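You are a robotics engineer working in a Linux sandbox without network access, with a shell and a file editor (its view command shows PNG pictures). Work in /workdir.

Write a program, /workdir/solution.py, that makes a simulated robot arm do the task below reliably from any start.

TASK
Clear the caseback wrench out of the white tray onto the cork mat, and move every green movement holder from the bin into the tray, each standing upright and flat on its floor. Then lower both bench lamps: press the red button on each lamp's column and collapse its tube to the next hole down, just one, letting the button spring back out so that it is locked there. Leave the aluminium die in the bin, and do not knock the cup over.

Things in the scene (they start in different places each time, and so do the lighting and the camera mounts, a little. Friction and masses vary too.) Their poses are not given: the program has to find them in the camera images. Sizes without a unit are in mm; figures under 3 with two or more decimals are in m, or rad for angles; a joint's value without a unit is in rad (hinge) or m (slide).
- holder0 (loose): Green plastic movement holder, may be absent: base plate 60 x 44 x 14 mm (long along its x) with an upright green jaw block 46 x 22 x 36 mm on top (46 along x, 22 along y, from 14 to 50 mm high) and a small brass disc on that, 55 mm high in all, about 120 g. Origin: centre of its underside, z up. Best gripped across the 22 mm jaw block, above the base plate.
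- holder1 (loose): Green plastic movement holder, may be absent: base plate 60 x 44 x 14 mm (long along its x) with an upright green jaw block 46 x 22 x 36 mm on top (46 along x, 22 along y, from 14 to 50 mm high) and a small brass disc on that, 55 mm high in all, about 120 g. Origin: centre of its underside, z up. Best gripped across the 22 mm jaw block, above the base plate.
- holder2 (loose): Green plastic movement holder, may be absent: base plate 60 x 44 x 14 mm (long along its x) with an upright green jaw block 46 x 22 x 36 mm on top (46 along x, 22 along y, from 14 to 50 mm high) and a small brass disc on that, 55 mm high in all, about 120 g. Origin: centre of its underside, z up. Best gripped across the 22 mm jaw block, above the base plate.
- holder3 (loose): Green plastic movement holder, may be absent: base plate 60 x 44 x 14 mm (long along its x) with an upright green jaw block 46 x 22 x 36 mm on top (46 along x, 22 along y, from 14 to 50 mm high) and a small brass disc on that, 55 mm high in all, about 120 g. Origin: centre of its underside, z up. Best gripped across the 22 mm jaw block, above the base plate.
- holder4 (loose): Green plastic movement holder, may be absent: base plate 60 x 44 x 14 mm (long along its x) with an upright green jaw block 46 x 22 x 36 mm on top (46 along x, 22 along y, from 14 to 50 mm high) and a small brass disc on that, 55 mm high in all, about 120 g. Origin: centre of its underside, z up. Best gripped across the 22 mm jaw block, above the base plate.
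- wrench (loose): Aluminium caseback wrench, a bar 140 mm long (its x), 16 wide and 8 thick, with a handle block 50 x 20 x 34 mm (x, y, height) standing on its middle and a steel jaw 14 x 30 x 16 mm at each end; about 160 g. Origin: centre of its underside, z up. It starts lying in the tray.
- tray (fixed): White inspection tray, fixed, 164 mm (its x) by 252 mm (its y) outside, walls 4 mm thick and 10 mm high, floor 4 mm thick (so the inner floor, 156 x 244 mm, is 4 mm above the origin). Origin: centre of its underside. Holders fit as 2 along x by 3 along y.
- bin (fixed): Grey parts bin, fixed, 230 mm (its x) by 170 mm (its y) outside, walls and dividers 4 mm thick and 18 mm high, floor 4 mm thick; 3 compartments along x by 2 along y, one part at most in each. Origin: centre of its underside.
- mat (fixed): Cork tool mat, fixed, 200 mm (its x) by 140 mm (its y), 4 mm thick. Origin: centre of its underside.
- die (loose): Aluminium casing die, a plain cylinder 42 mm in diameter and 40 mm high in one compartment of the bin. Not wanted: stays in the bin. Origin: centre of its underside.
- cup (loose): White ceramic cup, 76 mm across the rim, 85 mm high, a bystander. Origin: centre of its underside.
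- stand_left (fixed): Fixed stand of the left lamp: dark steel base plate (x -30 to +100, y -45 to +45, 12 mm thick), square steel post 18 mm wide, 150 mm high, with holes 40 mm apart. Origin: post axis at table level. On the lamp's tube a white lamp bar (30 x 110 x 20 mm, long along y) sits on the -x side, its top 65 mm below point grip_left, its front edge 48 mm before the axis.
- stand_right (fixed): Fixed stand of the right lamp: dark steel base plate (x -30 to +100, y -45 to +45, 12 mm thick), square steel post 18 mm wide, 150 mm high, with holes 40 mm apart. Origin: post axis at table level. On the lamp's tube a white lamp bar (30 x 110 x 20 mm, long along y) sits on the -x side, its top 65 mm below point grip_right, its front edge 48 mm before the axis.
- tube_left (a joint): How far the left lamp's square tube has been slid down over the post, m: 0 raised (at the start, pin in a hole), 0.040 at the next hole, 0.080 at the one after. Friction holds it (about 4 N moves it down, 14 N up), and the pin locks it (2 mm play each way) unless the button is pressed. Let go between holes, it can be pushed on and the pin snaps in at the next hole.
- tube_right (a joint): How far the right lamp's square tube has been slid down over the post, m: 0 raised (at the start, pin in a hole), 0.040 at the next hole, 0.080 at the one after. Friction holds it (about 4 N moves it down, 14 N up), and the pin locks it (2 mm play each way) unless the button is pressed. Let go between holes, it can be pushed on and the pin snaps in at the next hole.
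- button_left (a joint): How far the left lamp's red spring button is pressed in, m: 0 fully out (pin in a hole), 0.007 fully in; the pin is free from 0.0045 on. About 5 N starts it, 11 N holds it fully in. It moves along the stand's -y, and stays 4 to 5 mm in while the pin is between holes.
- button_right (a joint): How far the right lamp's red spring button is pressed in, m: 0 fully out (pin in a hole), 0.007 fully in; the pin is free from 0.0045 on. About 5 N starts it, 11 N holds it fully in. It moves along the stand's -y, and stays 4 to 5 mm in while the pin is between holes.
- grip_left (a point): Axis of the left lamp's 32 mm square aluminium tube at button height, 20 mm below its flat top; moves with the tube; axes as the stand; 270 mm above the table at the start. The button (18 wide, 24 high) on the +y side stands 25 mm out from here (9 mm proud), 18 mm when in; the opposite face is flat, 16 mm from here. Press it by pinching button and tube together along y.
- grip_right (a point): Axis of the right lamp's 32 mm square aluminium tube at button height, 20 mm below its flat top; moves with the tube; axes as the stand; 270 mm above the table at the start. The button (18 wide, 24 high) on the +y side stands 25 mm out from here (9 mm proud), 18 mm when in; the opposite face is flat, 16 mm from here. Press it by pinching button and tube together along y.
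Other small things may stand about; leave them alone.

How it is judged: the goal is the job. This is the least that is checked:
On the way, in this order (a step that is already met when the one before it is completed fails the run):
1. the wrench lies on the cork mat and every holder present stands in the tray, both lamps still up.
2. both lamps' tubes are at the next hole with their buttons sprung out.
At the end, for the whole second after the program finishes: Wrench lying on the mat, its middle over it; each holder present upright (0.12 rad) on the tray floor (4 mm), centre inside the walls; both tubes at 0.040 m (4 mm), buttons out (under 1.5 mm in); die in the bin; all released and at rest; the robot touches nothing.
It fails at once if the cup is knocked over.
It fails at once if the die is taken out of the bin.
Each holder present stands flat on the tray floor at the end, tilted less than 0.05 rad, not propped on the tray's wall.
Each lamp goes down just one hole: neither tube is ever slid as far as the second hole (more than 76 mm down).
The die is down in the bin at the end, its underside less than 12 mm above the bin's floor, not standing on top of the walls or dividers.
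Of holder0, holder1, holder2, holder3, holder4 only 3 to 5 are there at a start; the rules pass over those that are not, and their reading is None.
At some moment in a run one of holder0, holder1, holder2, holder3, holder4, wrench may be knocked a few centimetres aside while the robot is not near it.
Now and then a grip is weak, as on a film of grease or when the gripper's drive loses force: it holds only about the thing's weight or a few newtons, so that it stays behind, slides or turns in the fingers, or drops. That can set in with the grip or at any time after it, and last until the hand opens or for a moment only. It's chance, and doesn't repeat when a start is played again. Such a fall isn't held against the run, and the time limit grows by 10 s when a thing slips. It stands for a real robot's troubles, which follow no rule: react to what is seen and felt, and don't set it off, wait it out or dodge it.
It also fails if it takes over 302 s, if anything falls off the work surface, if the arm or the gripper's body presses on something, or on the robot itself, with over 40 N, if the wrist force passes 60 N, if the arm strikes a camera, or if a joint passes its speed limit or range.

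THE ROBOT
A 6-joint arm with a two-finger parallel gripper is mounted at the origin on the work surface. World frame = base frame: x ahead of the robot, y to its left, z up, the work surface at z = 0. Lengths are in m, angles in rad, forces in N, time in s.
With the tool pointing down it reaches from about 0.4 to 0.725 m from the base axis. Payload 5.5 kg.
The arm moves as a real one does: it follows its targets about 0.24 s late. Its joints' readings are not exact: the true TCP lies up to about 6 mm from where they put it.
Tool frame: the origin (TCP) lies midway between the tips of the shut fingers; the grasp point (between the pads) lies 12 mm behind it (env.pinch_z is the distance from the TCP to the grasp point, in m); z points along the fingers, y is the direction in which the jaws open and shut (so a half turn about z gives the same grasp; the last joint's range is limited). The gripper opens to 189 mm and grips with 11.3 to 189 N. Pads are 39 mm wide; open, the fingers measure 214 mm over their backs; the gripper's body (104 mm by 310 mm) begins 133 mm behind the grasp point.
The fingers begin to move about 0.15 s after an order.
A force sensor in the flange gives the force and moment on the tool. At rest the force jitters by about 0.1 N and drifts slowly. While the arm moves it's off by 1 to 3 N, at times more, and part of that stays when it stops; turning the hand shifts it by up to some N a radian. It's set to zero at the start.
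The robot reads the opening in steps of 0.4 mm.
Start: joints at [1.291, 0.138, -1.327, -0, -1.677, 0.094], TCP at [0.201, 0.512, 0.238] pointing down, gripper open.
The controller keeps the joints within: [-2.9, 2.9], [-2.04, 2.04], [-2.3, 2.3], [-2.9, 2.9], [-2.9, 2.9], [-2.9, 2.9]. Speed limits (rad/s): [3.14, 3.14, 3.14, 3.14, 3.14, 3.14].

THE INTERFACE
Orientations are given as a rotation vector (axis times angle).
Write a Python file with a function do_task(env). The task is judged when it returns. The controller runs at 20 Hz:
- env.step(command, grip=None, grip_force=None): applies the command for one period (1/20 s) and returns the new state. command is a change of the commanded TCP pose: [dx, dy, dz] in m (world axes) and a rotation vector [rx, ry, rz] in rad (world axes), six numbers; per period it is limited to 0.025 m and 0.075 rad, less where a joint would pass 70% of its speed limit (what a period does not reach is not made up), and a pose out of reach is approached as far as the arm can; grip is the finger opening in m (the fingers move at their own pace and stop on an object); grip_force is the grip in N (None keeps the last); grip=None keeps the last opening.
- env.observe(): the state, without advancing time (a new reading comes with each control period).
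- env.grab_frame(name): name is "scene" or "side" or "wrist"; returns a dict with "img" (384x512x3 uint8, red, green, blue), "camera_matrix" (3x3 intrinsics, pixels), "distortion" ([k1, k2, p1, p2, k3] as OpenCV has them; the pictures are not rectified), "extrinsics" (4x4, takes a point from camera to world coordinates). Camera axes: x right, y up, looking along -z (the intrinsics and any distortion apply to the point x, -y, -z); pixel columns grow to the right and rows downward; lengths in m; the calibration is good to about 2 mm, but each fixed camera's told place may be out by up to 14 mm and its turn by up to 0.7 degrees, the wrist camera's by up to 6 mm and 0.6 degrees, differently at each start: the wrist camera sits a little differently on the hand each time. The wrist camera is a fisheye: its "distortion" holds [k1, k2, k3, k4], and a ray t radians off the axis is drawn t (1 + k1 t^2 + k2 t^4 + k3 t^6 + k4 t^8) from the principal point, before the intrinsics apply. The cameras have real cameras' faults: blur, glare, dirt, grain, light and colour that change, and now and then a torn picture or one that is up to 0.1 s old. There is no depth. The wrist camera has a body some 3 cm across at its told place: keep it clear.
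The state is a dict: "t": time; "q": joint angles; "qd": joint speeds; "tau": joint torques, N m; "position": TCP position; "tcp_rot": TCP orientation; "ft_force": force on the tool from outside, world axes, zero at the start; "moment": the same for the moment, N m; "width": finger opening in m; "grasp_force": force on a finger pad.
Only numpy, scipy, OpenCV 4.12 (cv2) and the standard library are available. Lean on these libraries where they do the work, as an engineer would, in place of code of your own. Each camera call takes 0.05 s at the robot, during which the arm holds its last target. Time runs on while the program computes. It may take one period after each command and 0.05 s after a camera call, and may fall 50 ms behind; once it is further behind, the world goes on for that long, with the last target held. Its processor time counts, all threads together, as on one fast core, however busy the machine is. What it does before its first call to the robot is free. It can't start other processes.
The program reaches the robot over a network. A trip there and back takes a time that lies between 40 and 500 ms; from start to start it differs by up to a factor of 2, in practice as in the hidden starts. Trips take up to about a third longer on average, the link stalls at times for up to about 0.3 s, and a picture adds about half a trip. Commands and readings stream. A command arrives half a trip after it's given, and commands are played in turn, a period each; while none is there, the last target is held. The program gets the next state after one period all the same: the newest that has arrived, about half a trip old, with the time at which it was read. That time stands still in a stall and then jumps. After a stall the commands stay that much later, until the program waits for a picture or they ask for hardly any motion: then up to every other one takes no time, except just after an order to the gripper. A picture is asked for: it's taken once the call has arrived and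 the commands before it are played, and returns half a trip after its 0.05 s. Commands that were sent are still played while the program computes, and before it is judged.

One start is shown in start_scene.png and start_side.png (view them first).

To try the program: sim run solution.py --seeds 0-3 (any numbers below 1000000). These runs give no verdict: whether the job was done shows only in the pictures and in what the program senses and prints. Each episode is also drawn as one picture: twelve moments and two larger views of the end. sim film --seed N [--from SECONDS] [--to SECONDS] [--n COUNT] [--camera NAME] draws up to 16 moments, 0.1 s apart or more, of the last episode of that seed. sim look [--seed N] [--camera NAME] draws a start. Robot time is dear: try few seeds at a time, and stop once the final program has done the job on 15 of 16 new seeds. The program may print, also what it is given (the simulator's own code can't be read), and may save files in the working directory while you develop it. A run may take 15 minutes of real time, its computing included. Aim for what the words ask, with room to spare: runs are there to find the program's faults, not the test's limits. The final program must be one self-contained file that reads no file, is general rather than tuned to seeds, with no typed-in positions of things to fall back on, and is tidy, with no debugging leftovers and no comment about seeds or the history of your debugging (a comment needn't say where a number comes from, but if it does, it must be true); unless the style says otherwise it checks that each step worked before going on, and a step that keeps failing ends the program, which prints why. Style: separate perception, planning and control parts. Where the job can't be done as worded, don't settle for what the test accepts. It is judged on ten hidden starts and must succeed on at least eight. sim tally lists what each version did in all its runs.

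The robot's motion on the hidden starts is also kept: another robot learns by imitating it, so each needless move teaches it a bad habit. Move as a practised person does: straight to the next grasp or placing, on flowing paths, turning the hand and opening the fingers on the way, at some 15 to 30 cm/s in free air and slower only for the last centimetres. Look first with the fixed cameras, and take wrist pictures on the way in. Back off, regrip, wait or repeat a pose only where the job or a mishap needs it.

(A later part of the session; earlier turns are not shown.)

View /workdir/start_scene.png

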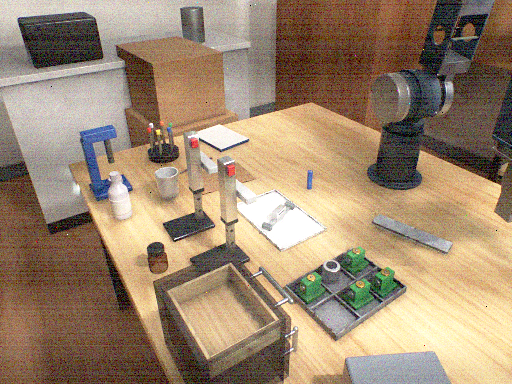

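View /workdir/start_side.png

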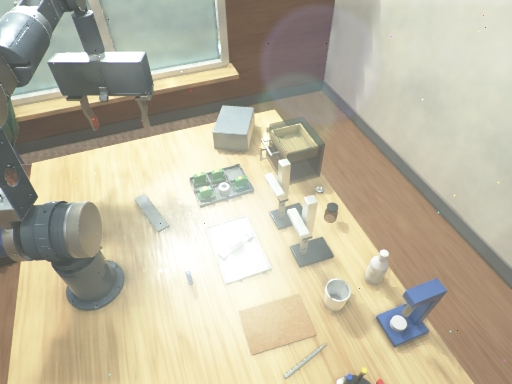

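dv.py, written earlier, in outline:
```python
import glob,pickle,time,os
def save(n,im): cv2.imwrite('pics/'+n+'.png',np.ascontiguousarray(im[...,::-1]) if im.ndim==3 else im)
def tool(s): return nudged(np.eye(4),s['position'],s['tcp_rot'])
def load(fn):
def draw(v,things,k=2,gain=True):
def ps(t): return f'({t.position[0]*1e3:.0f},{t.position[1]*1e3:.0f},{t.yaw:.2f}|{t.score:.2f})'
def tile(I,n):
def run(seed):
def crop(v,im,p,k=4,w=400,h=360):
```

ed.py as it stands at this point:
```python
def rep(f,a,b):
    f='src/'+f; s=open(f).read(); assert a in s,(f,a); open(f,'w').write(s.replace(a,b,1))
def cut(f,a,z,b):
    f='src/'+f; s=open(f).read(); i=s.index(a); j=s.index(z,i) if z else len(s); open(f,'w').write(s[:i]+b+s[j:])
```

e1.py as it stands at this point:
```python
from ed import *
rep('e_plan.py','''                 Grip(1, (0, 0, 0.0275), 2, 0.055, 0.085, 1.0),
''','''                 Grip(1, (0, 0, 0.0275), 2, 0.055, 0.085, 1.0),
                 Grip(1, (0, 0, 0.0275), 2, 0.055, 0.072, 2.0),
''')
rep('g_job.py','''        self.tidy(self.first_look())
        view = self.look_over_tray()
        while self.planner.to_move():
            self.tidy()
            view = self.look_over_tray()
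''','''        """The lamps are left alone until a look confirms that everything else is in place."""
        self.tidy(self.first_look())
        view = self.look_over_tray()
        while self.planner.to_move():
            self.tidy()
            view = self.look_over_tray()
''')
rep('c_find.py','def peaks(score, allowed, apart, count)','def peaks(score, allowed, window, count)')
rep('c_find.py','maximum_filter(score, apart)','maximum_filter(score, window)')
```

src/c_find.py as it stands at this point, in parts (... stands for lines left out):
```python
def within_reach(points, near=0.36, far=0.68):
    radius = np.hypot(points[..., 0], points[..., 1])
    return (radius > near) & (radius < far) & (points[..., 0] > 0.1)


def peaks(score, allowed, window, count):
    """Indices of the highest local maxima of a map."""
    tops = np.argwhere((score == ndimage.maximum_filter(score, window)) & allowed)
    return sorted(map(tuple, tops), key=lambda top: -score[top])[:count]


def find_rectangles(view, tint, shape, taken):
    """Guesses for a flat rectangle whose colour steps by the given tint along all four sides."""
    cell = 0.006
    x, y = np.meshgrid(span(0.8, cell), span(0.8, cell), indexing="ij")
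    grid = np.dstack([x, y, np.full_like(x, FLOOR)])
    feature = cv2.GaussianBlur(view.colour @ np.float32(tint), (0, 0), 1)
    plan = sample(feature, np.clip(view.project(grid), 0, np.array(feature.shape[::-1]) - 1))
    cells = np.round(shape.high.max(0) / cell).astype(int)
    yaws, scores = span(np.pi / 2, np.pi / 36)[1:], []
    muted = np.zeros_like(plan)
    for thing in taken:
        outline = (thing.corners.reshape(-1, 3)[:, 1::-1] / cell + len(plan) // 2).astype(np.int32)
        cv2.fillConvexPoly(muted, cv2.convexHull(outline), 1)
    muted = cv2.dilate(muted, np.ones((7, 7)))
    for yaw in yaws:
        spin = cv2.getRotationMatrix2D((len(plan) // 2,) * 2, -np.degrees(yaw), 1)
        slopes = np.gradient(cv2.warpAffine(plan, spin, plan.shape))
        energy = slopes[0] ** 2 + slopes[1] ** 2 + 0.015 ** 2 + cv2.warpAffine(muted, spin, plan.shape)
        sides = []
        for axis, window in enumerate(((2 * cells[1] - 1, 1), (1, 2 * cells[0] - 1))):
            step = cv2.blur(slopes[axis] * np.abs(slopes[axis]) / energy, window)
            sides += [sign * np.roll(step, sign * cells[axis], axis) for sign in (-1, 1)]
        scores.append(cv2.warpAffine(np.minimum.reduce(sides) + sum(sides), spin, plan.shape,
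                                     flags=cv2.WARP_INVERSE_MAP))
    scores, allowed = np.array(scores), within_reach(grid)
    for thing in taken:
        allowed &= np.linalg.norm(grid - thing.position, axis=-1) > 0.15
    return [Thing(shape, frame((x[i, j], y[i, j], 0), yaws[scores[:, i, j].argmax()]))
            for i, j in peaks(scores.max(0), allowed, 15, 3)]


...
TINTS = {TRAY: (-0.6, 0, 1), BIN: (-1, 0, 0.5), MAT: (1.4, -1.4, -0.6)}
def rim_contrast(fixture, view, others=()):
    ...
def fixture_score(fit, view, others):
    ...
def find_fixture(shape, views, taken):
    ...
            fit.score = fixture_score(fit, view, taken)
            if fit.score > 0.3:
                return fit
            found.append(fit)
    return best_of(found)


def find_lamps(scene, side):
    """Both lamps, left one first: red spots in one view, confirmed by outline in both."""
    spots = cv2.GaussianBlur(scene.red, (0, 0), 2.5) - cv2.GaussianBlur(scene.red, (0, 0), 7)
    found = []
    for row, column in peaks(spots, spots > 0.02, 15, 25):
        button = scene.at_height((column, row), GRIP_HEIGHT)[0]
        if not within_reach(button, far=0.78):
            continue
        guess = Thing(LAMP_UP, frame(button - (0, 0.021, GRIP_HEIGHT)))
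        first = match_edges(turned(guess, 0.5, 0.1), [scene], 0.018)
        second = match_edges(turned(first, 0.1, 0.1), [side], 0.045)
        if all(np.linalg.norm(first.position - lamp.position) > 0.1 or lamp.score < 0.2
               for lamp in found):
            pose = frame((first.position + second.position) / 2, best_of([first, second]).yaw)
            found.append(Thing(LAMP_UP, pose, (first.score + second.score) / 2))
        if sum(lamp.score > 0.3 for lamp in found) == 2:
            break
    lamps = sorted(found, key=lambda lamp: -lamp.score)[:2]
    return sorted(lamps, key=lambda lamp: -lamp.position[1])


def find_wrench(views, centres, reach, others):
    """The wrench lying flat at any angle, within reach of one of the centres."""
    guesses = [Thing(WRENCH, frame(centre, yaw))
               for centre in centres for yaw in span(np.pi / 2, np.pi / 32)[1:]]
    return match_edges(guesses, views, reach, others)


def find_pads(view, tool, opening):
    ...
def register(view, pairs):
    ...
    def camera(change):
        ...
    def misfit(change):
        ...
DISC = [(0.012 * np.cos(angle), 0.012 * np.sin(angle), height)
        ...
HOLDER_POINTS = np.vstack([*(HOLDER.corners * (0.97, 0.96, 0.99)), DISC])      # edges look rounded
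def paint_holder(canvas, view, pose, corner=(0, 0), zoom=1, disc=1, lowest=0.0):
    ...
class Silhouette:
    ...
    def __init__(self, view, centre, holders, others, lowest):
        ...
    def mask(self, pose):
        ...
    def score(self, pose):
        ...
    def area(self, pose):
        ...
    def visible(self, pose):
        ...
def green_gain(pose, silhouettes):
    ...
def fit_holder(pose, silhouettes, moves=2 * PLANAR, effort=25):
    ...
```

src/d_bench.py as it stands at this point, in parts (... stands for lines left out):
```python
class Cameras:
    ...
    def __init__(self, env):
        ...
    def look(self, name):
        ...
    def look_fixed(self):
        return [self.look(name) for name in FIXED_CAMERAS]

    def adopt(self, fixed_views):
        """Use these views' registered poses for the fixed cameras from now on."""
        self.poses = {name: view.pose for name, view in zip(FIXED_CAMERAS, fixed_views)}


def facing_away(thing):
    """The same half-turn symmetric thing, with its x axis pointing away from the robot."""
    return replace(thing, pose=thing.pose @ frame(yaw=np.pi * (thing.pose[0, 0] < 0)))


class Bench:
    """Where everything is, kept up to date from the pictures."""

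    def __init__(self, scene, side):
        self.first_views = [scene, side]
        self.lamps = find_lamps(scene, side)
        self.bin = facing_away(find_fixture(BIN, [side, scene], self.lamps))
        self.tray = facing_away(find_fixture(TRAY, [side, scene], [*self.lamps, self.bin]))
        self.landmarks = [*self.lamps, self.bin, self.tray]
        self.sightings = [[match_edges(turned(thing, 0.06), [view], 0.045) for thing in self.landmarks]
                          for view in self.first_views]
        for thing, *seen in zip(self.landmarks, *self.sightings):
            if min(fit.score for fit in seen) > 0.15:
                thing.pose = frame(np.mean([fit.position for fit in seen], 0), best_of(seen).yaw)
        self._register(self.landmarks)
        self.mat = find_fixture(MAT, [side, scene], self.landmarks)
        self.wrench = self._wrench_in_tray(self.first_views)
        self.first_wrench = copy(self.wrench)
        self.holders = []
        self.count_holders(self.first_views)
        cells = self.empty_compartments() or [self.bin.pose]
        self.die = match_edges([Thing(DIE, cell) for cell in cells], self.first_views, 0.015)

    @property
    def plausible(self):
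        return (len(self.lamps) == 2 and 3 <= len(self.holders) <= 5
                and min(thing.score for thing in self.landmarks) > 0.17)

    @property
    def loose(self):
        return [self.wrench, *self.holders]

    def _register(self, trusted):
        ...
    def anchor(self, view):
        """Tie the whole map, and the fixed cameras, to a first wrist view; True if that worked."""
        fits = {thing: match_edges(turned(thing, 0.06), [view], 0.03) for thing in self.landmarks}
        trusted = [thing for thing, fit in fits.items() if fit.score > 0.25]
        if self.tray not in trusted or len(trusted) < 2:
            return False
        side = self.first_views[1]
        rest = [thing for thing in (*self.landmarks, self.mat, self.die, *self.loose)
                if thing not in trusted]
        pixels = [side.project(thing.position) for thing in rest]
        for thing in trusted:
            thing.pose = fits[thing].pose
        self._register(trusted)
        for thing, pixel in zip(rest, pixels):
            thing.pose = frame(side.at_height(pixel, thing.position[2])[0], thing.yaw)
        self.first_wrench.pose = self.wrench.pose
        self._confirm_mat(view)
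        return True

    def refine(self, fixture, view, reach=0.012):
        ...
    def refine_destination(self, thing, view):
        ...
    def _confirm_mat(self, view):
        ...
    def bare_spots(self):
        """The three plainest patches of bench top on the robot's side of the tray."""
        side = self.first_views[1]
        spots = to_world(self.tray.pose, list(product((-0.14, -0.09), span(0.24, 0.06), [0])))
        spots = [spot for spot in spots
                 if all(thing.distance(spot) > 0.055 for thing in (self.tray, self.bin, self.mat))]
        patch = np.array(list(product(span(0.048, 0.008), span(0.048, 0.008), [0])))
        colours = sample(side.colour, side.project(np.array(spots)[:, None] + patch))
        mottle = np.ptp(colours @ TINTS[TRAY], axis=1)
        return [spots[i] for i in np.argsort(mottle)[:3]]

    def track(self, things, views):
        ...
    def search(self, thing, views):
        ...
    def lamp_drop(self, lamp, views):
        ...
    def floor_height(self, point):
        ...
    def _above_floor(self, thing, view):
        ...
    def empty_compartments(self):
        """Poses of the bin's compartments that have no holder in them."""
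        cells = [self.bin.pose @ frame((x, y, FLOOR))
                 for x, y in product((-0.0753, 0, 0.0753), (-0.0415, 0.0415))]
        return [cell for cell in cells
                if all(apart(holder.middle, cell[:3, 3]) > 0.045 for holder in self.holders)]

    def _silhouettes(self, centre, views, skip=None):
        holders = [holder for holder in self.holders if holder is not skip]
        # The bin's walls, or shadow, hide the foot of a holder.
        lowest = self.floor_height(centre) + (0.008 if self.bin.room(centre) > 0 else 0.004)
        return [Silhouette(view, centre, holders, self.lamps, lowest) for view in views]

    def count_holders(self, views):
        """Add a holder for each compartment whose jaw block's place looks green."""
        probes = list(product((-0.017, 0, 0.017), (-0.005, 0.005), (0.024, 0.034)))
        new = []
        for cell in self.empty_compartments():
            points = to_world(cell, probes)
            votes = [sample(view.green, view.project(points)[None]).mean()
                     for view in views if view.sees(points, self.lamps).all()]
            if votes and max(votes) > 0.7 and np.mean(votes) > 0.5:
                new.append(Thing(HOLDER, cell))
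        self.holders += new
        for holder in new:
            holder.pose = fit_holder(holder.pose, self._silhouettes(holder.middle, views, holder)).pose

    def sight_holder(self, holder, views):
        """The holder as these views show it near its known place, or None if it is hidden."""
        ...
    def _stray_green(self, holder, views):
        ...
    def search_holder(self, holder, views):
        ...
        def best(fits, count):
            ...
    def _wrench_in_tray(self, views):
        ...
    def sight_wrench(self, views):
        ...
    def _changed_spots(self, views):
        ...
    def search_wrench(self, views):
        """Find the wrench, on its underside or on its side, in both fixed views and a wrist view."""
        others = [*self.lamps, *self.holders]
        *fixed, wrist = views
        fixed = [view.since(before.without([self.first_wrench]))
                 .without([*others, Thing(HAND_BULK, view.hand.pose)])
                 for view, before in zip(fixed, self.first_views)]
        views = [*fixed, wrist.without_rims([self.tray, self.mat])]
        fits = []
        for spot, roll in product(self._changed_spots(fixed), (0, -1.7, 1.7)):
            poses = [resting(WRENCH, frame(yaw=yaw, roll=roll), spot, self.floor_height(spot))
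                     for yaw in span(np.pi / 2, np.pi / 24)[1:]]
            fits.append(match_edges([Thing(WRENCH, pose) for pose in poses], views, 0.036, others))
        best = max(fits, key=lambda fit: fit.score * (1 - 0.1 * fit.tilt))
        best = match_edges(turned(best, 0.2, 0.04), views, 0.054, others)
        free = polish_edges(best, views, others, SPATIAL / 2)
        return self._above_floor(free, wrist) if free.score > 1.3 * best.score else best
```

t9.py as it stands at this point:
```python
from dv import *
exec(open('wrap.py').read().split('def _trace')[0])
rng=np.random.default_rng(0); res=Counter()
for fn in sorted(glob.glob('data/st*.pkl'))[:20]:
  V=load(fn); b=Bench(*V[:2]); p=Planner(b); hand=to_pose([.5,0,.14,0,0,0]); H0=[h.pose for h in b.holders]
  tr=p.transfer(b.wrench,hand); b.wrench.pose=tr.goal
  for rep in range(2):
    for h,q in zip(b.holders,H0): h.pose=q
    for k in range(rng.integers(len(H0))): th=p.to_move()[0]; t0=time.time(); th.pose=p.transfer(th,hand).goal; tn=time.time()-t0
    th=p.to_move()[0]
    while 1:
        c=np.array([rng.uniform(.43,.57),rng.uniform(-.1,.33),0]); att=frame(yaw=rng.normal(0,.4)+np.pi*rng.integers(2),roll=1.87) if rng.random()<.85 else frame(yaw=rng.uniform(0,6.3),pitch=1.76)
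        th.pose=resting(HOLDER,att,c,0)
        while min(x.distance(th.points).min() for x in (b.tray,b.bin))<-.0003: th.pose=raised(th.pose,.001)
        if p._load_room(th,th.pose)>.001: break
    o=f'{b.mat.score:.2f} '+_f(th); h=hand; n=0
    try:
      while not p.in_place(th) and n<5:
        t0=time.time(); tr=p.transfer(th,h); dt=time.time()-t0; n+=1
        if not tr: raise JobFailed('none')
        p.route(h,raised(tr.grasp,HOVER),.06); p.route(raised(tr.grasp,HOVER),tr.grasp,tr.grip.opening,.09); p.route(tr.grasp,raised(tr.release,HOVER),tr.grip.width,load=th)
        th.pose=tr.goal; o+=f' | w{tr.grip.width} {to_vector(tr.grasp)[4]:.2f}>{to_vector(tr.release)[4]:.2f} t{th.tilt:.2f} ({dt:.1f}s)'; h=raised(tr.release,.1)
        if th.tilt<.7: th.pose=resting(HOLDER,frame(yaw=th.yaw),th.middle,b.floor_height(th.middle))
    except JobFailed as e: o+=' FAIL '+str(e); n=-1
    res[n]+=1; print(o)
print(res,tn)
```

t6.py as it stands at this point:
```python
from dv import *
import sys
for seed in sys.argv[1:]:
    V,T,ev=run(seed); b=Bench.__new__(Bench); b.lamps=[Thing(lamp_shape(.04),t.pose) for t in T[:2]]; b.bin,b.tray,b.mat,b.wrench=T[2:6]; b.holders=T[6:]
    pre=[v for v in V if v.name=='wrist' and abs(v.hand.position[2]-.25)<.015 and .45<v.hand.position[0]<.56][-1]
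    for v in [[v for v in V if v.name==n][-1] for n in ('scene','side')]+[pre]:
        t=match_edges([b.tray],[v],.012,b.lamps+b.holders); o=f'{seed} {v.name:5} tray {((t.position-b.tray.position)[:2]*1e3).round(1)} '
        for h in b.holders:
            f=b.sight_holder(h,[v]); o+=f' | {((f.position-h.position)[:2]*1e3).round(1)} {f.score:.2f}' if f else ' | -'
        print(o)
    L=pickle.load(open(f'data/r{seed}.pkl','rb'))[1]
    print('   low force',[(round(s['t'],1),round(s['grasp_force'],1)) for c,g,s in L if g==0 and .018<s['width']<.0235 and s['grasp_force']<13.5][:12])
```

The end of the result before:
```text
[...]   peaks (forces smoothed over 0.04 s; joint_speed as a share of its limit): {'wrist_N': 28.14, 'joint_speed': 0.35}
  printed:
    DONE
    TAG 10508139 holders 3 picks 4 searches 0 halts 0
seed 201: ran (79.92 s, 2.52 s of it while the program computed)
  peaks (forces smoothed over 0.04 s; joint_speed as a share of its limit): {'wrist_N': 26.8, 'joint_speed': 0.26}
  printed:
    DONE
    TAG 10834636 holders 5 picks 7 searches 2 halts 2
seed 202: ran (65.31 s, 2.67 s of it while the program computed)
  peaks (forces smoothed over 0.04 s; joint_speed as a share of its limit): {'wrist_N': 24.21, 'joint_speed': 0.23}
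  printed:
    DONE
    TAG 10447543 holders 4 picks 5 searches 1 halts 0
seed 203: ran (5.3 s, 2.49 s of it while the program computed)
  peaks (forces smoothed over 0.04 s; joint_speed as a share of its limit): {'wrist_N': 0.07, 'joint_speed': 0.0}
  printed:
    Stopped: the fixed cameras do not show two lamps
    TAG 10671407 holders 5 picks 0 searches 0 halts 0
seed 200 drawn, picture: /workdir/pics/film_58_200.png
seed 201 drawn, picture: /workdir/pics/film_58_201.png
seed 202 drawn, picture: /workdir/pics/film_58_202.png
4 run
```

```bash
cd /workdir && cat > t15.py <<'E'
from dv import *
V=load('data/r203.pkl'); V=[v for v in V if v.name!='wrist']
sc,sd=V[:2]
spots = cv2.GaussianBlur(sc.red, (0, 0), 2.5) - cv2.GaussianBlur(sc.red, (0, 0), 7)
for r,c in peaks(spots,spots>0.005,15,25): print(r,c,round(float(spots[r,c]),3),sc.at_height((c,r),.27)[0])
print([ps(l) for l in find_lamps(sc,sd)])
save('a',tile([draw(v,[],2,False) for v in V[:2]+V[4:6]],2))
E
python3 t15.py
```

View /workdir/pics/a.png

```text
132 189 0.132 [ 0.6949 -0.1818  0.27  ]
125 149 0.108 [ 0.7722 -0.2842  0.27  ]
257 152 0.087 [0.9494 0.2363 0.27  ]
320 328 0.079 [0.7841 0.4875 0.27  ]
254 162 0.074 [0.9326 0.2383 0.27  ]
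273 374 0.069 [0.6617 0.4582 0.27  ]
211 166 0.067 [0.8821 0.1272 0.27  ]
288 351 0.062 [0.7151 0.4617 0.27  ]
117 161 0.058 [ 0.7224 -0.3213  0.27  ]
179 92 0.057 [ 0.9769 -0.0702  0.27  ]
153 111 0.056 [ 0.9088 -0.1708  0.27  ]
55 355 0.054 [-0.2857 -0.5421  0.27  ]
305 356 0.052 [0.7319 0.4892 0.27  ]
290 401 0.051 [0.6534 0.5048 0.27  ]
152 152 0.048 [ 0.821  -0.1228  0.27  ]
306 375 0.046 [0.7098 0.5051 0.27  ]
291 379 0.046 [0.6833 0.4885 0.27  ]
292 336 0.044 [0.74   0.4555 0.27  ]
183 129 0.043 [ 0.9127 -0.0112  0.27  ]
124 373 0.043 [0.224  0.0452 0.27  ]
191 105 0.042 [ 0.9649 -0.0067  0.27  ]
129 115 0.041 [ 0.8615 -0.3075  0.27  ]
34 200 0.04 [ 0.1222 -1.3129  0.27  ]
302 326 0.04 [0.7654 0.4619 0.27  ]
324 347 0.04 [0.7662 0.5064 0.27  ]
['(691,-194,0.08|0.52)']
```

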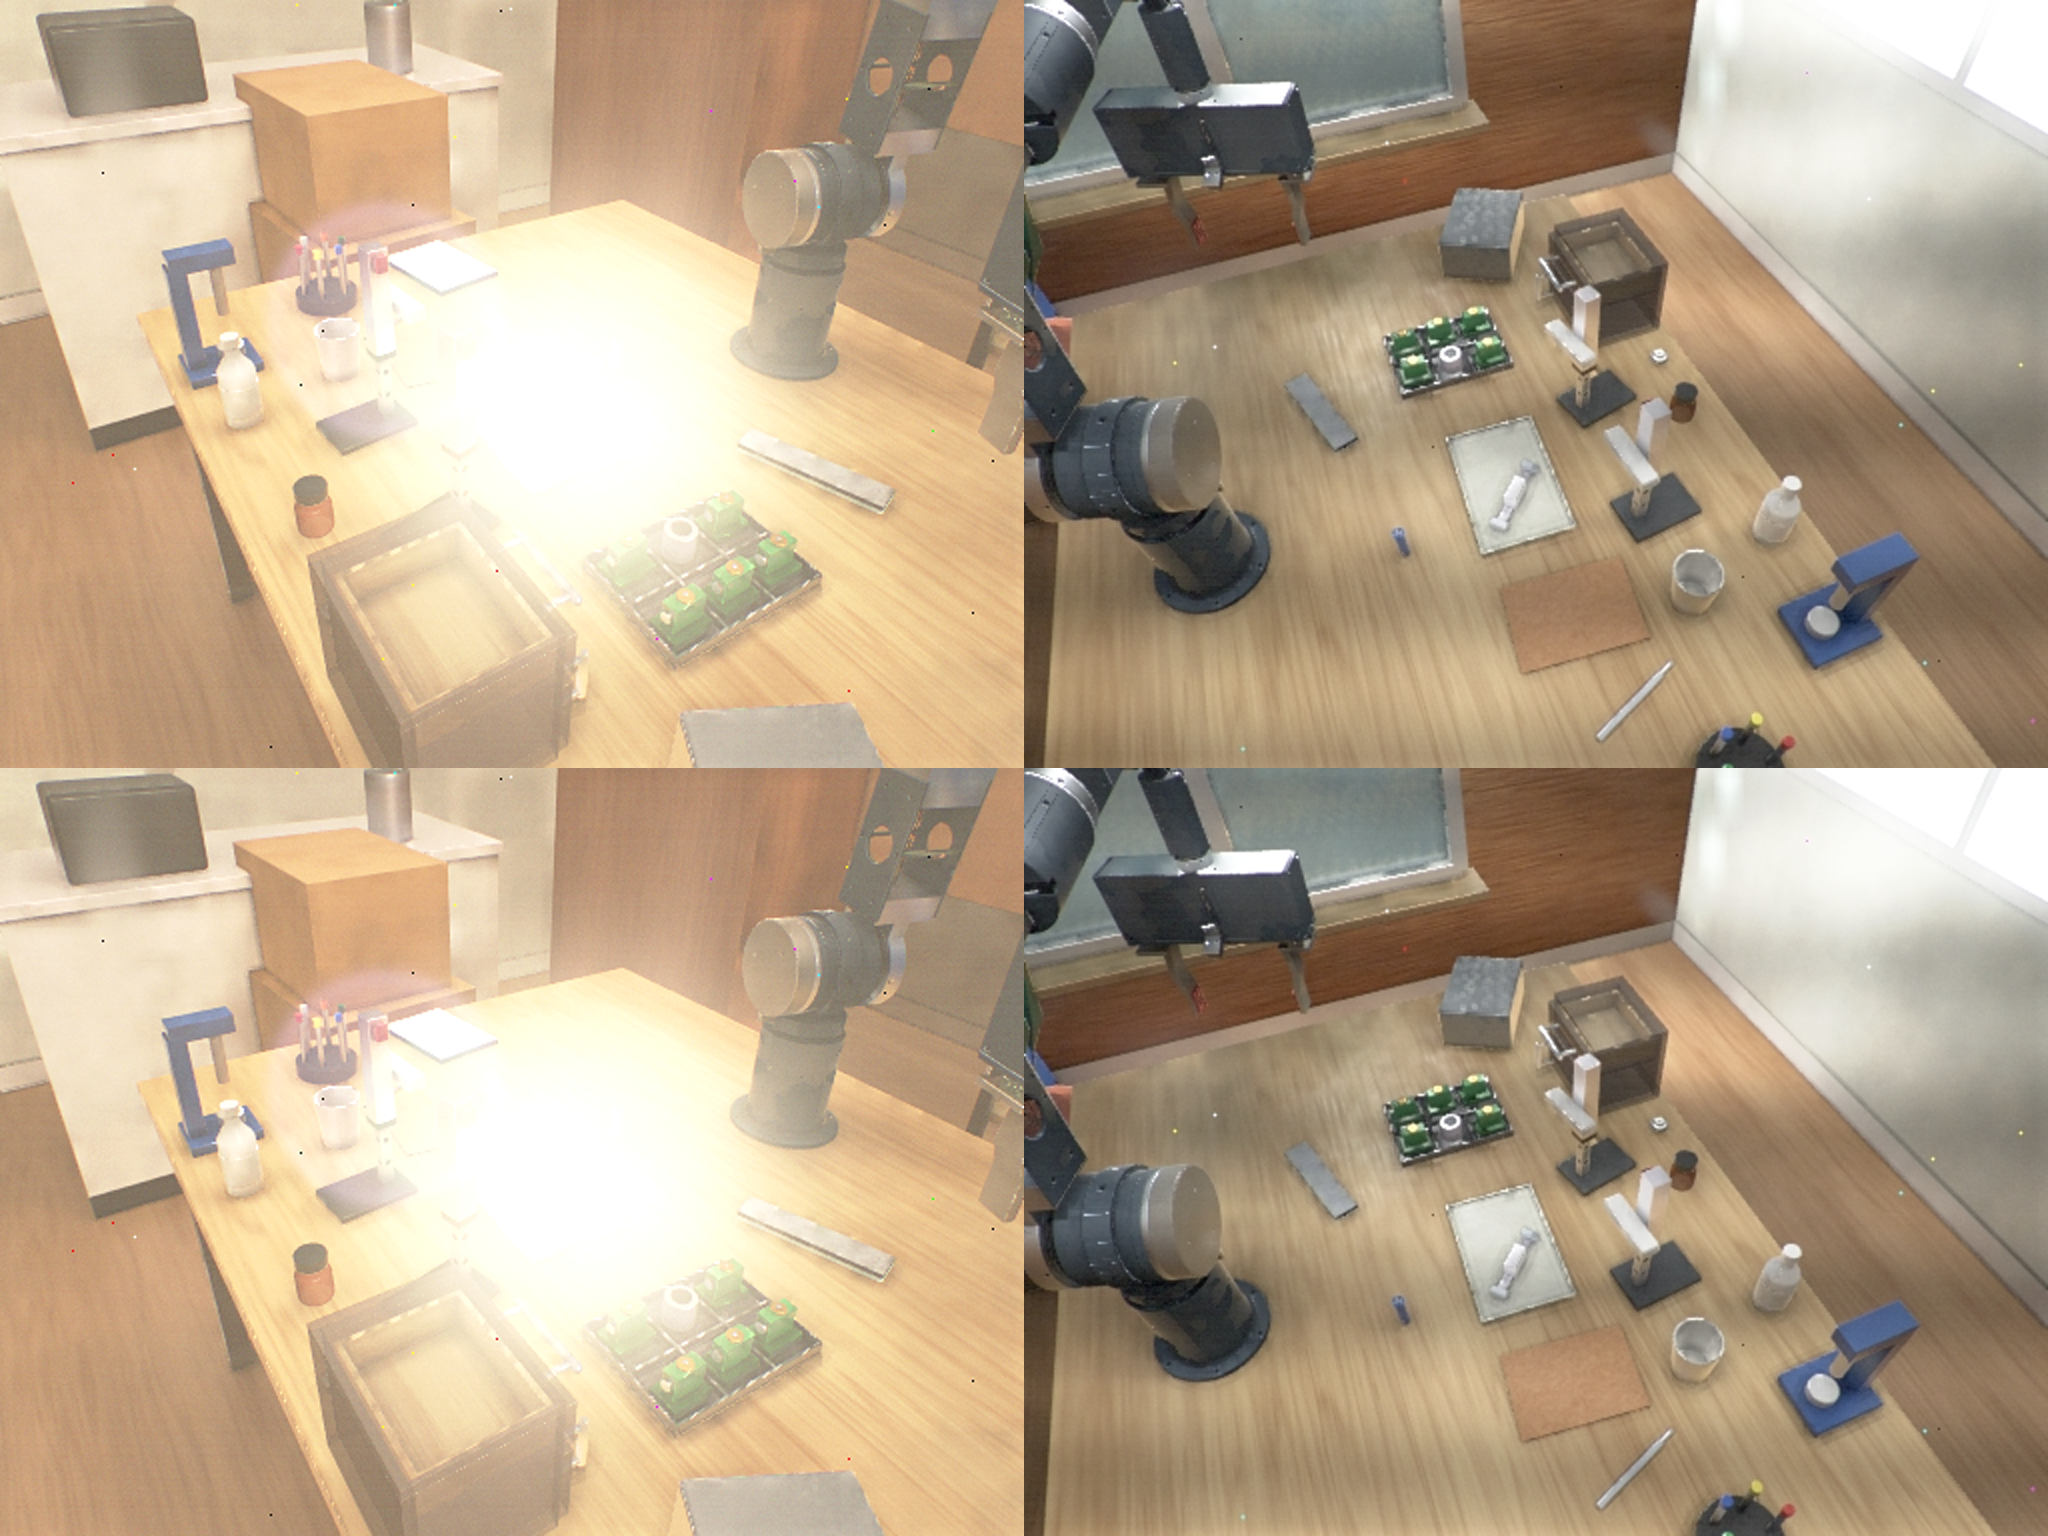

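```bash
cd /workdir && ls data | tr '\n' ' '; cat t7.py; cat > t16.py <<'E'
from dv import *
R=[]
for fn in sorted(glob.glob('data/*.pkl')):
    try: V=load(fn)
    except Exception as e: continue
    for n in ('scene','side','wrist'):
        vs=[v for v in V if v.name==n]
        if not vs: continue
        f=[(cv2.erode(cv2.blur(v.image.min(-1),(3,3)),np.ones((31,31)))>190).mean() for v in vs]
        R.append((max(f),min(f),n,fn,vs[int(np.argmax(f))]))
R.sort(key=lambda r:-r[0]); print(len(R)//3)
I=[]
for n in ('scene','side','wrist'):
    for r in [r for r in R if r[2]==n][:4]: print(r[:4]); I.append(r[4].image)
save('a',tile(I,4))
E
python3 t16.py
```

View /workdir/pics/a.png

```text
r0.pkl r1.pkl r10.pkl r11.pkl r12.pkl r13.pkl r14.pkl r15.pkl r16.pkl r17.pkl r2.pkl r200.pkl r201.pkl r202.pkl r203.pkl r3.pkl r6.pkl r7.pkl rL.pkl s0.pkl s1.pkl s2.pkl s3.pkl s4.pkl s5.pkl st10416653.pkl st10418530.pkl st10433182.pkl st10446235.pkl st10449431.pkl st10503069.pkl st10523417.pkl st10542854.pkl st10572209.pkl st10587929.pkl st10592157.pkl st10610560.pkl st10634196.pkl st10657196.pkl st10664731.pkl st10693774.pkl st10710785.pkl st10740346.pkl st10741098.pkl st10753458.pkl st10758741.pkl st10763504.pkl st10832427.pkl st10840303.pkl v5.pkl v6.pkl v7.pkl v8.pkl from dv import *
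I=[];P=[]
for fn in sorted(glob.glob('data/[svr]*.pkl')):
    if fn in ['data/r%d.pkl'%i for i in range(9)]+['data/s5.pkl']: continue
    V=load(fn); sc,sd,wr=[[v for v in V if v.name==n][0] for n in ('scene','side','wrist')]
    T=wr.hand.pose; wr.hand=None; p=find_pads(wr,T,wr.s['width']); D=np.linalg.inv(T)@p.pose; P.append([*D[:3,3]*1e3,np.degrees(D[1,0]),p.score])
    t0=time.time(); b=Bench(sc,sd); dt=time.time()-t0
    print(len(I),fn[5:-4],b.plausible,round(dt,1),*[ps(t) for t in [*b.landmarks,b.mat,b.wrench,b.die]],len(b.holders),[round(rim_contrast(b.mat,v,b.lamps),2) for v in (sc,sd)])
    im=draw(sd,[*b.landmarks,b.mat,b.die,*b.loose],2)[270:,330:730].copy(); cv2.putText(im,str(len(I)),(5,20),0,.7,(255,0,0),2); I.append(im)
P=np.array(P);print(P.mean(0),P.std(0),P.min(0),P.max(0))
save('a',tile(I[:18],6));save('b',tile(I[18:36],6))
53
(np.float64(0.11171976725260417), np.float64(0.11032613118489583), 'scene', 'data/r203.pkl')
(np.float64(0.08916219075520833), np.float64(0.08916219075520833), 'scene', 'data/st10449431.pkl')
(np.float64(0.048151652018229164), np.float64(0.048151652018229164), 'scene', 'data/st10634196.pkl')
(np.float64(0.0355224609375), np.float64(0.0355224609375), 'scene', 'data/st10572209.pkl')
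(np.float64(0.185211181640625), np.float64(0.185211181640625), 'side', 'data/st10763504.pkl')
(np.float64(0.14769999186197916), np.float64(0.07718404134114583), 'side', 'data/r201.pkl')
(np.float64(0.09762064615885417), np.float64(0.06778971354166667), 'side', 'data/v5.pkl')
(np.float64(0.07535298665364583), np.float64(0.06778971354166667), 'side', 'data/s5.pkl')
(np.float64(0.15668233235677084), np.float64(0.15668233235677084), 'wrist', 'data/st10610560.pkl')
(np.float64(0.061258951822916664), np.float64(0.004313151041666667), 'wrist', 'data/r200.pkl')
(np.float64(0.058909098307291664), np.float64(0.0145111083984375), 'wrist', 'data/r0.pkl')
(np.float64(0.058598836263020836), np.float64(0.0033009847005208335), 'wrist', 'data/r6.pkl')
```

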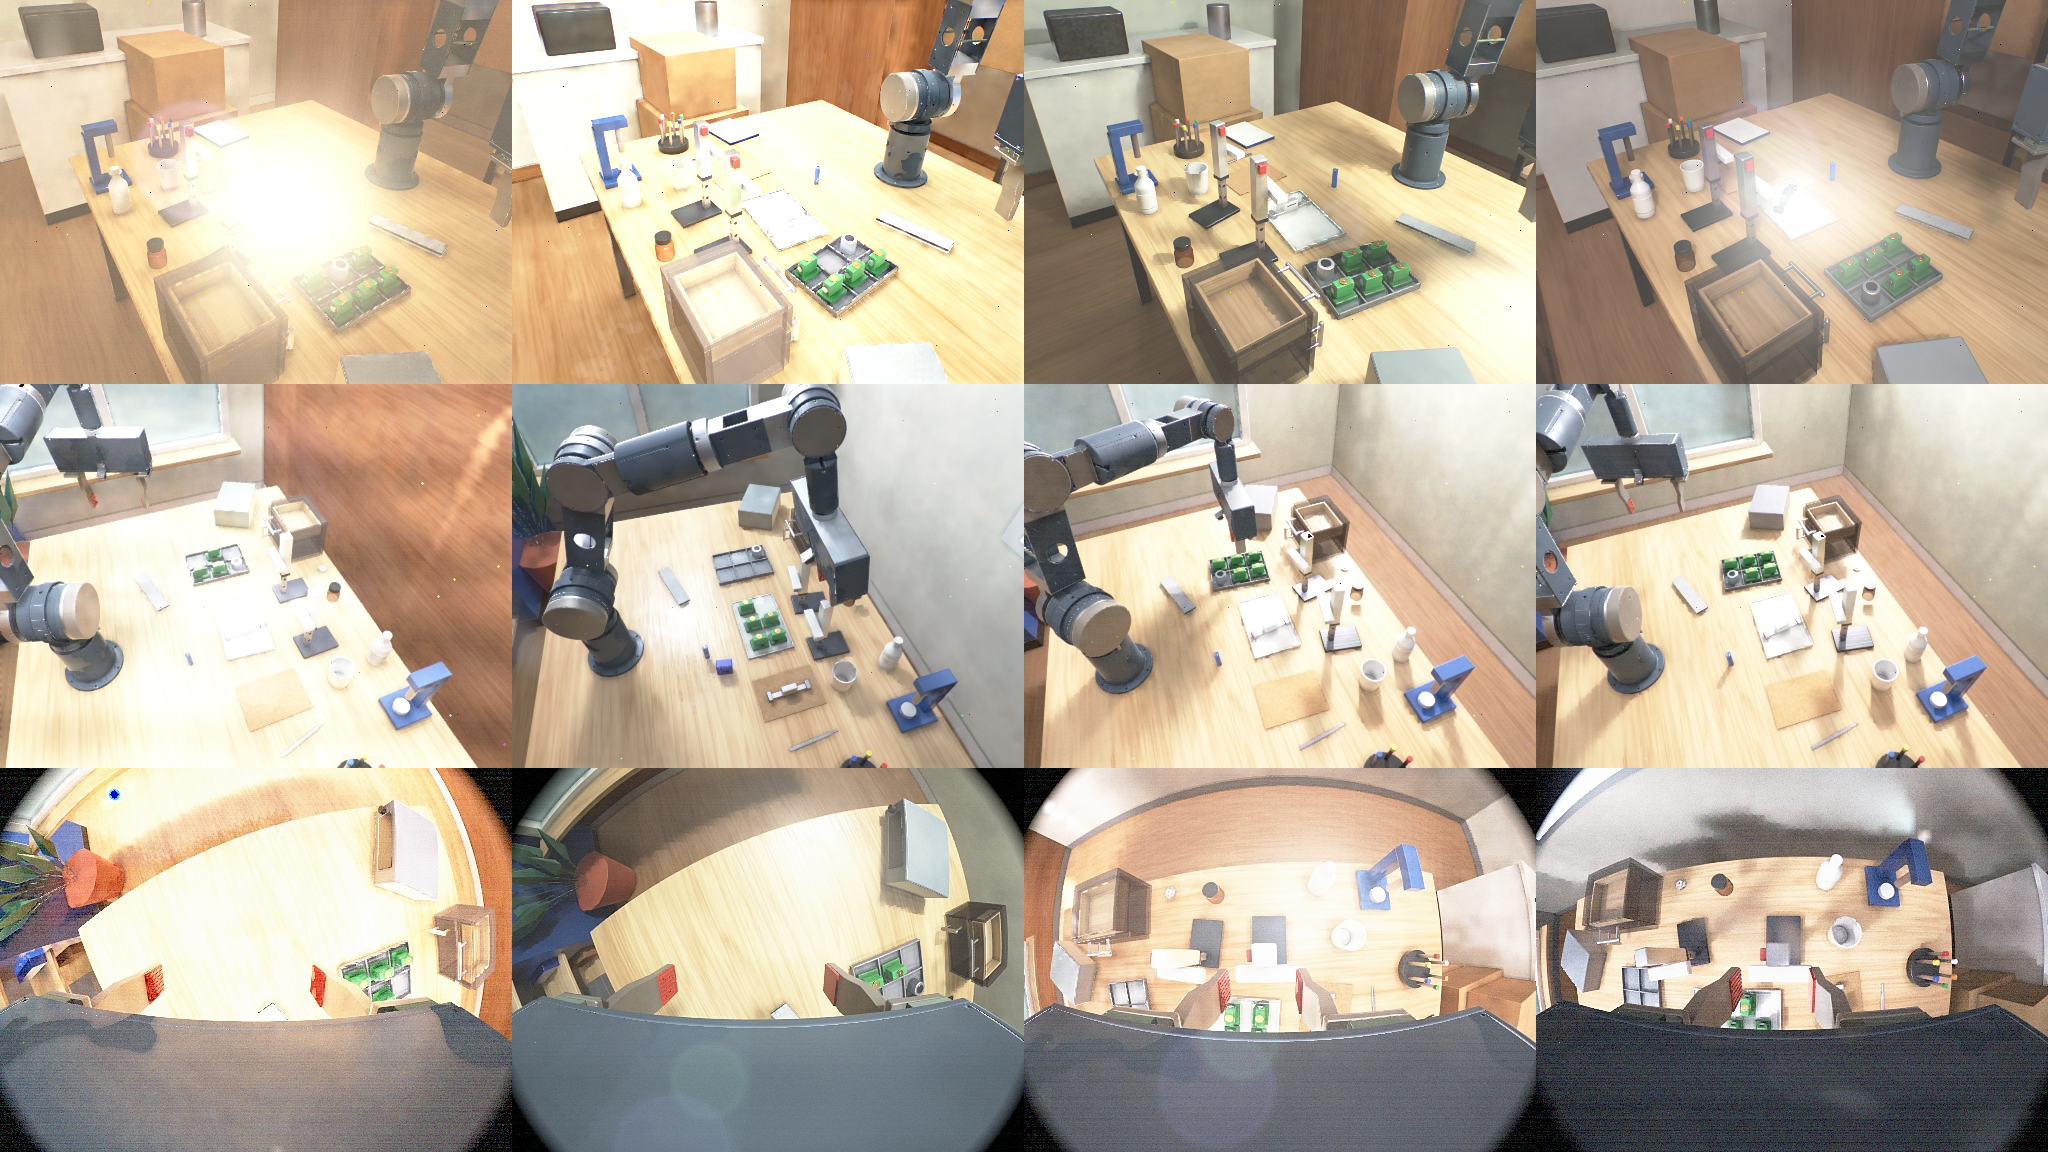

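```bash
cd /workdir && cat > e1.py <<'E'
from ed import *
rep('c_find.py','def find_rectangles(view, tint, shape, taken):','def find_rectangles(view, tint, shape, taken=(), far=0.68, count=3):')
rep('c_find.py','np.array(scores), within_reach(grid)','np.array(scores), within_reach(grid, far)')
rep('c_find.py','allowed, 15, 3)]','allowed, 15, count)]')
rep('c_find.py','def within_reach(points, near=0.36, far=0.68):','def within_reach(points, far):')
rep('c_find.py','(radius > near)','(radius > 0.36)')
cut('d_bench.py','def facing_away','class Bench','')
cut('c_find.py','def find_lamps(','def find_wrench(','''def facing_away(thing):
    """The same half-turn symmetric thing, with its x axis pointing away from the robot."""
    return replace(thing, pose=thing.pose @ frame(yaw=np.pi * (thing.pose[0, 0] < 0)))


def lamp_guesses(scene, side):
    """Lamp poses suggested by red spots, then by dark plates; each with that view and the other."""
    spots = cv2.GaussianBlur(scene.red, (0, 0), 2.5) - cv2.GaussianBlur(scene.red, (0, 0), 7)
    for row, column in peaks(spots, spots > 0.02, 15, 25):
        button = scene.at_height((column, row), GRIP_HEIGHT)[0]
        if within_reach(button, 0.78):
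            yield frame(button - (0, 0.021, GRIP_HEIGHT)), scene, side
    base = Shape(block(0.130, 0.090, 0, 0.012))
    for plate in find_rectangles(side, TINTS[BIN], base, far=0.80, count=6):
        yield facing_away(plate).pose @ frame((-0.035, 0, 0)), side, scene


def find_lamps(scene, side):
    """Both lamps, left one first, confirmed by their outlines in the two fixed views."""
    found = []
    for pose, view, other_view in lamp_guesses(scene, side):
        first = match_edges(turned(Thing(LAMP_UP, pose), 0.5, 0.1), [view], 0.018)
        second = match_edges(turned(first, 0.1, 0.1), [other_view], 0.045)
        lamp = replace(best_of([first, second]), score=(first.score + second.score) / 2)
        rivals = [other for other in found if apart(other.position, lamp.position) < 0.1]
        found = [*(other for other in found if other not in rivals), best_of([lamp, *rivals])]
        if sum(lamp.score > 0.3 for lamp in found) == 2:
            break
    lamps = sorted(found, key=lambda lamp: -lamp.score)[:2]
    return sorted(lamps, key=lambda lamp: -lamp.position[1])


''')
rep('d_bench.py','product(self._changed_spots(fixed), (0, -1.7, 1.7))','product(spots, (0, -1.7, 1.7))')
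rep('d_bench.py','''        fits = []
        for spot, roll''','''        spots, fits = self._changed_spots(fixed), []
        if all(apart(spot, self.wrench.middle) > 0.03 for spot in spots):
            spots.append(self.wrench.middle)
        for spot, roll''')
rep('d_bench.py','''        side = self.first_views[1]
        rest = [''','''        clearer = self.first_views[np.argmax([min(fit.score for fit in seen) for seen in self.sightings])]
        rest = [''')
rep('d_bench.py','pixels = [side.project(thing.position)','pixels = [clearer.project(thing.position)')
rep('d_bench.py','frame(side.at_height(pixel','frame(clearer.at_height(pixel')
E
grep -q lamp_guesses src/c_find.py || python3 e1.py; cat > t17.py <<'E'
from dv import *
from multiprocessing import Pool
def get(fn):
    V=load(fn); return [[v for v in V if v.name==n][0] for n in ('scene','side')]
def one(fn):
    rng=np.random.default_rng(len(fn)+sum(map(ord,fn)))
    b=Bench(*get(fn)); ref=[*b.landmarks,b.mat,b.wrench]
    out=f"{fn[5:-4]:11} {b.plausible} {len(b.holders)} {[round(l.score,2) for l in b.lamps]}"
    if '203' in fn: return out+' '.join(ps(t) for t in ref)
    for k in (0,1):
        vs=get(fn); v=vs[k]; c=v.project(np.array([.56,0,.05]))+rng.normal(0,30,2)
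        r=np.linalg.norm(np.indices((512,384)).T-c,axis=-1)[...,None]
        lin=(v.image/255.)**2.2+0.1+1.5*np.exp(-(r/60)**2)+0.2*np.exp(-(r/140)**2)
        v.image=np.uint8(255*np.clip(lin,0,1)**(1/2.2))
        try: g=Bench(*vs)
        except Exception as e: out+=' EXC '+repr(e); continue
        out+=f" | {g.plausible} {len(g.holders)} "+' '.join(f"{apart(a.position,c.position)*1e3:3.0f}" for a,c in zip(ref,[*g.landmarks,g.mat,g.wrench]))
    return out
if __name__=='__main__':
    for o in Pool(4).map(one,sorted(glob.glob('data/st*.pkl')+glob.glob('data/r2??.pkl'))): print(o)
E
python3 t17.py
```

```text
r200        True 3 [np.float64(0.49), np.float64(0.62)] | True 3   0   0   0  10   2   8 | False 0   1   0  11  10   4   9
r201        True 5 [np.float64(0.53), np.float64(0.63)] | True 5  10   1   0   1   3   2 | True 5   0  12   0   9 696   7
r202        True 4 [np.float64(0.32), np.float64(0.48)] | True 4  10   0   0   8   3   5 | False 1   0   0  12   9   1   9
r203        True 5 [np.float64(0.33), np.float64(0.52)](701,70,0.21|0.33) (691,-193,0.08|0.52) (507,303,-0.02|0.37) (510,-34,-0.09|0.53) (513,-309,-0.13|0.34) (508,-78,0.74|0.11)
st10416653  True 4 [np.float64(0.4), np.float64(0.58)] | True 4   1   0   0  49   3 162 | False 1   1   0   4  18  22  84
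st10418530  True 3 [np.float64(0.66), np.float64(0.63)] | False 2   0   0   0   1   1  25 | False 0   1   0   4   1   1   1
st10433182  True 4 [np.float64(0.38), np.float64(0.58)] | False 3  61   3   0  19   9   5 | False 0  18   1  14   0   7 125
st10446235  True 3 [np.float64(0.5), np.float64(0.58)] | True 3  16   0   1  14   8   7 | False 0   1   0  20  14   3  62
st10449431  True 4 [np.float64(0.35), np.float64(0.52)] | True 4   0   1   0  37   5   4 | True 3   0   0  13  11 827  72
st10503069  True 4 [np.float64(0.4), np.float64(0.49)] | True 4   5   1   0   6   4 130 | True 3   5   6   0   7   5   4
st10523417  True 3 [np.float64(0.31), np.float64(0.49)] | True 3   7   1   0   7  10   6 | False 0   7   0   4   7   6   5
st10542854  True 3 [np.float64(0.45), np.float64(0.66)] | True 3   0   0   0   1   1   0 | False 0   0   1   3  10  12   3
st10572209  True 5 [np.float64(0.49), np.float64(0.6)] | False 0 372   1 358 197  17 264 | False 2   1   1   2   9  33   4
st10587929  True 3 [np.float64(0.4), np.float64(0.51)] | True 3   9   8   0  11  10  10 | True 3   0   1   0  11   5  50
st10592157  True 4 [np.float64(0.51), np.float64(0.61)] | True 4  20   1   0  18   8   5 | False 2   1   0   3   3   9   3
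st10610560  True 4 [np.float64(0.45), np.float64(0.58)] | True 4   1   1   0   7   4   1 | True 3   9   6   1   1   2   3
st10634196  True 5 [np.float64(0.49), np.float64(0.62)] | True 5  19   0   0  30   8   8 | True 5   0   0   1  17   3   9
st10657196  True 3 [np.float64(0.51), np.float64(0.63)] | True 3   7   3   1   1   0   2 | False 0   0   0   5   1   1   2
st10664731  True 4 [np.float64(0.49), np.float64(0.6)] | True 4   4   0   0   9   5  16 | True 3   1   0   0   8  13   4
st10693774  True 5 [np.float64(0.42), np.float64(0.56)] | True 5   0   0   1   4   2   1 | False 0   2   0   3   4   2   2
st10710785  True 3 [np.float64(0.51), np.float64(0.66)] | True 3   0   0   0   1   1   1 | False 1   0   0   2   6  10   2
st10740346  True 5 [np.float64(0.37), np.float64(0.55)] | True 5   6   0   1   5   3   4 | False 0   1   0   7   2   2 124
st10741098  True 5 [np.float64(0.39), np.float64(0.58)] | False 5  25   3   1   1   2   2 | True 5   0   0   5   3  45 138
st10753458  True 5 [np.float64(0.39), np.float64(0.57)] | True 3   1   0   1  12   7   1 | False 0  13   1  14  12   5  11
st10758741  True 3 [np.float64(0.48), np.float64(0.58)] | True 3   0   0   0  15   4  82 | False 0  17   1  15  15   2  10
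st10763504  True 3 [np.float64(0.45), np.float64(0.52)] | False 3   0   0   0   8   5  91 | False 2   8   7   6   8  10  12
st10832427  True 5 [np.float64(0.35), np.float64(0.44)] | True 3   4   1   6   4   3  19 | False 5   4   3   0   1 123   1
st10840303  True 3 [np.float64(0.44), np.float64(0.62)] | True 3   5   1   0  10   7   4 | False 2  10  10   1   1   4  63
```

```bash
cd /workdir && cat > e1.py <<'E'
from ed import *
rep('d_bench.py','''        self.first_wrench.pose = self.wrench.pose
        self._confirm_mat(view)
        return True
''','''        self._fill_in(view)
        return True

    def _fill_in(self, view):
        """Take from a wrist view whatever the fixed cameras did not show well."""
        self._confirm_mat(view)
        if self.wrench.score < 0.17:
            self.wrench.pose = self._wrench_in_tray([*self.first_views, view.without_rims([self.tray])]).pose
        self.first_wrench.pose = self.wrench.pose
        if self.count_holders([view]):
            self.die = self._find_die([view])
''')
rep('d_bench.py','''        cells = self.empty_compartments() or [self.bin.pose]
        self.die = match_edges([Thing(DIE, cell) for cell in cells], self.first_views, 0.015)
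''','''        self.die = self._find_die(self.first_views)
''')
rep('d_bench.py','''    def _silhouettes(''','''    def _find_die(self, views):
        cells = self.empty_compartments() or [self.bin.pose]
        return match_edges([Thing(DIE, cell) for cell in cells], views, 0.015)

    def _silhouettes(''')
rep('d_bench.py','''looks green."""''','''looks green; returns those."""''')
rep('d_bench.py','''views, holder)).pose

''','''views, holder)).pose
        return new

''')
E
grep -q _fill_in src/d_bench.py || python3 e1.py; cat > t18.py <<'E'
from dv import *
for seed in (0,1,2,3,6,7,10,11,12,13,14,15,16,17,200,201,202):
    V,T,ev=run(seed); V0=load(f'data/r{seed}.pkl')
    k=[v.name for v in V].index('scene'); w=[v for v in V[k:] if v.name=='wrist'][0]
    b=Bench(V0[k],V0[k+1]); n0=len(b.holders); ok=b.anchor(w); n=len(b.holders); H=b.holders; b.holders=[]
    b.count_holders([w]); W=b._wrench_in_tray([V0[k+1],w.without_rims([b.tray])]); W2=b._wrench_in_tray([w.without_rims([b.tray])])
    s=b.sight_wrench([w])
    print(seed,ok,n0,n,len(b.holders),[round(apart(a.position,c.position)*1e3) for a,c in zip(H,b.holders)],ps(b.wrench),s and ps(s),ps(W),ps(W2),'mat',round(apart(b.mat.position,T[4].position)*1e3))
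E
python3 t18.py
```

```text
0 True 4 4 4 [1, 1, 3, 2] (490,-88,0.62|0.16) (490,-88,0.62|0.30) (490,-88,0.63|0.26) (490,-88,0.62|0.30) mat 4
1 True 4 4 1 [172] (502,-29,1.17|0.31) (503,-27,1.18|0.32) (503,-27,1.17|0.28) (503,-27,1.18|0.31) mat 5
2 True 3 3 3 [2, 2, 2] (489,-41,0.79|0.26) (487,-39,0.78|0.15) (488,-40,0.82|0.20) (488,-39,0.81|0.15) mat 4
3 True 3 3 3 [2, 2, 2] (479,13,0.44|0.24) (479,11,0.44|0.29) (478,14,0.43|0.26) (479,10,0.39|0.26) mat 2
6 True 4 4 4 [1, 2, 2, 2] (499,-83,0.57|0.24) (493,-86,0.58|0.39) (498,-82,0.58|0.30) (499,-82,0.58|0.40) mat 4
7 True 4 4 4 [6, 4, 3, 3] (496,-46,0.08|0.14) (497,-46,0.08|0.27) (497,-46,0.08|0.16) (497,-46,0.08|0.26) mat 2
10 True 3 3 0 [] (513,-3,0.98|0.30) (514,-5,1.05|0.33) (512,-4,0.99|0.34) (512,-4,0.99|0.37) mat 5
11 True 3 3 3 [3, 5, 4] (489,-63,0.50|0.19) (487,-65,0.47|0.41) (487,-65,0.47|0.23) (487,-65,0.47|0.41) mat 5
12 True 4 4 4 [3, 4, 3, 3] (497,50,0.91|0.25) (497,51,0.90|0.23) (497,51,0.87|0.22) (497,51,0.91|0.22) mat 1
13 True 3 3 3 [1, 0, 1] (510,25,0.58|0.28) (510,26,0.59|0.42) (510,26,0.58|0.30) (510,27,0.59|0.43) mat 0
14 True 5 5 5 [3, 4, 4, 5, 5] (505,10,0.63|0.28) (504,10,0.63|0.30) (505,11,0.61|0.26) (504,11,0.63|0.30) mat 0
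15 True 3 3 3 [3, 2, 4] (509,38,0.95|0.46) (497,27,0.97|0.30) (507,37,0.94|0.29) (497,27,0.97|0.32) mat 5
16 True 3 3 3 [0, 2, 2] (502,-58,0.49|0.18) (501,-58,0.48|0.32) (502,-58,0.48|0.23) (502,-58,0.48|0.32) mat 7
17 True 3 3 3 [1, 1, 2] (507,-56,0.53|0.19) (501,-54,0.54|0.37) (502,-54,0.54|0.24) (502,-54,0.54|0.36) mat 0
200 True 3 3 0 [] (499,-50,0.94|0.36) (490,-56,0.94|0.16) (493,-58,0.99|0.16) (495,-49,0.94|0.17) mat 3
201 True 5 5 5 [5, 5, 3, 5, 2] (517,-80,0.63|0.29) (518,-79,0.61|0.38) (518,-79,0.63|0.31) (518,-79,0.61|0.38) mat 2
202 True 4 4 4 [3, 2, 1, 2] (491,-8,0.64|0.17) (490,-8,0.65|0.23) (490,-8,0.65|0.23) (490,-8,0.65|0.22) mat 7
```

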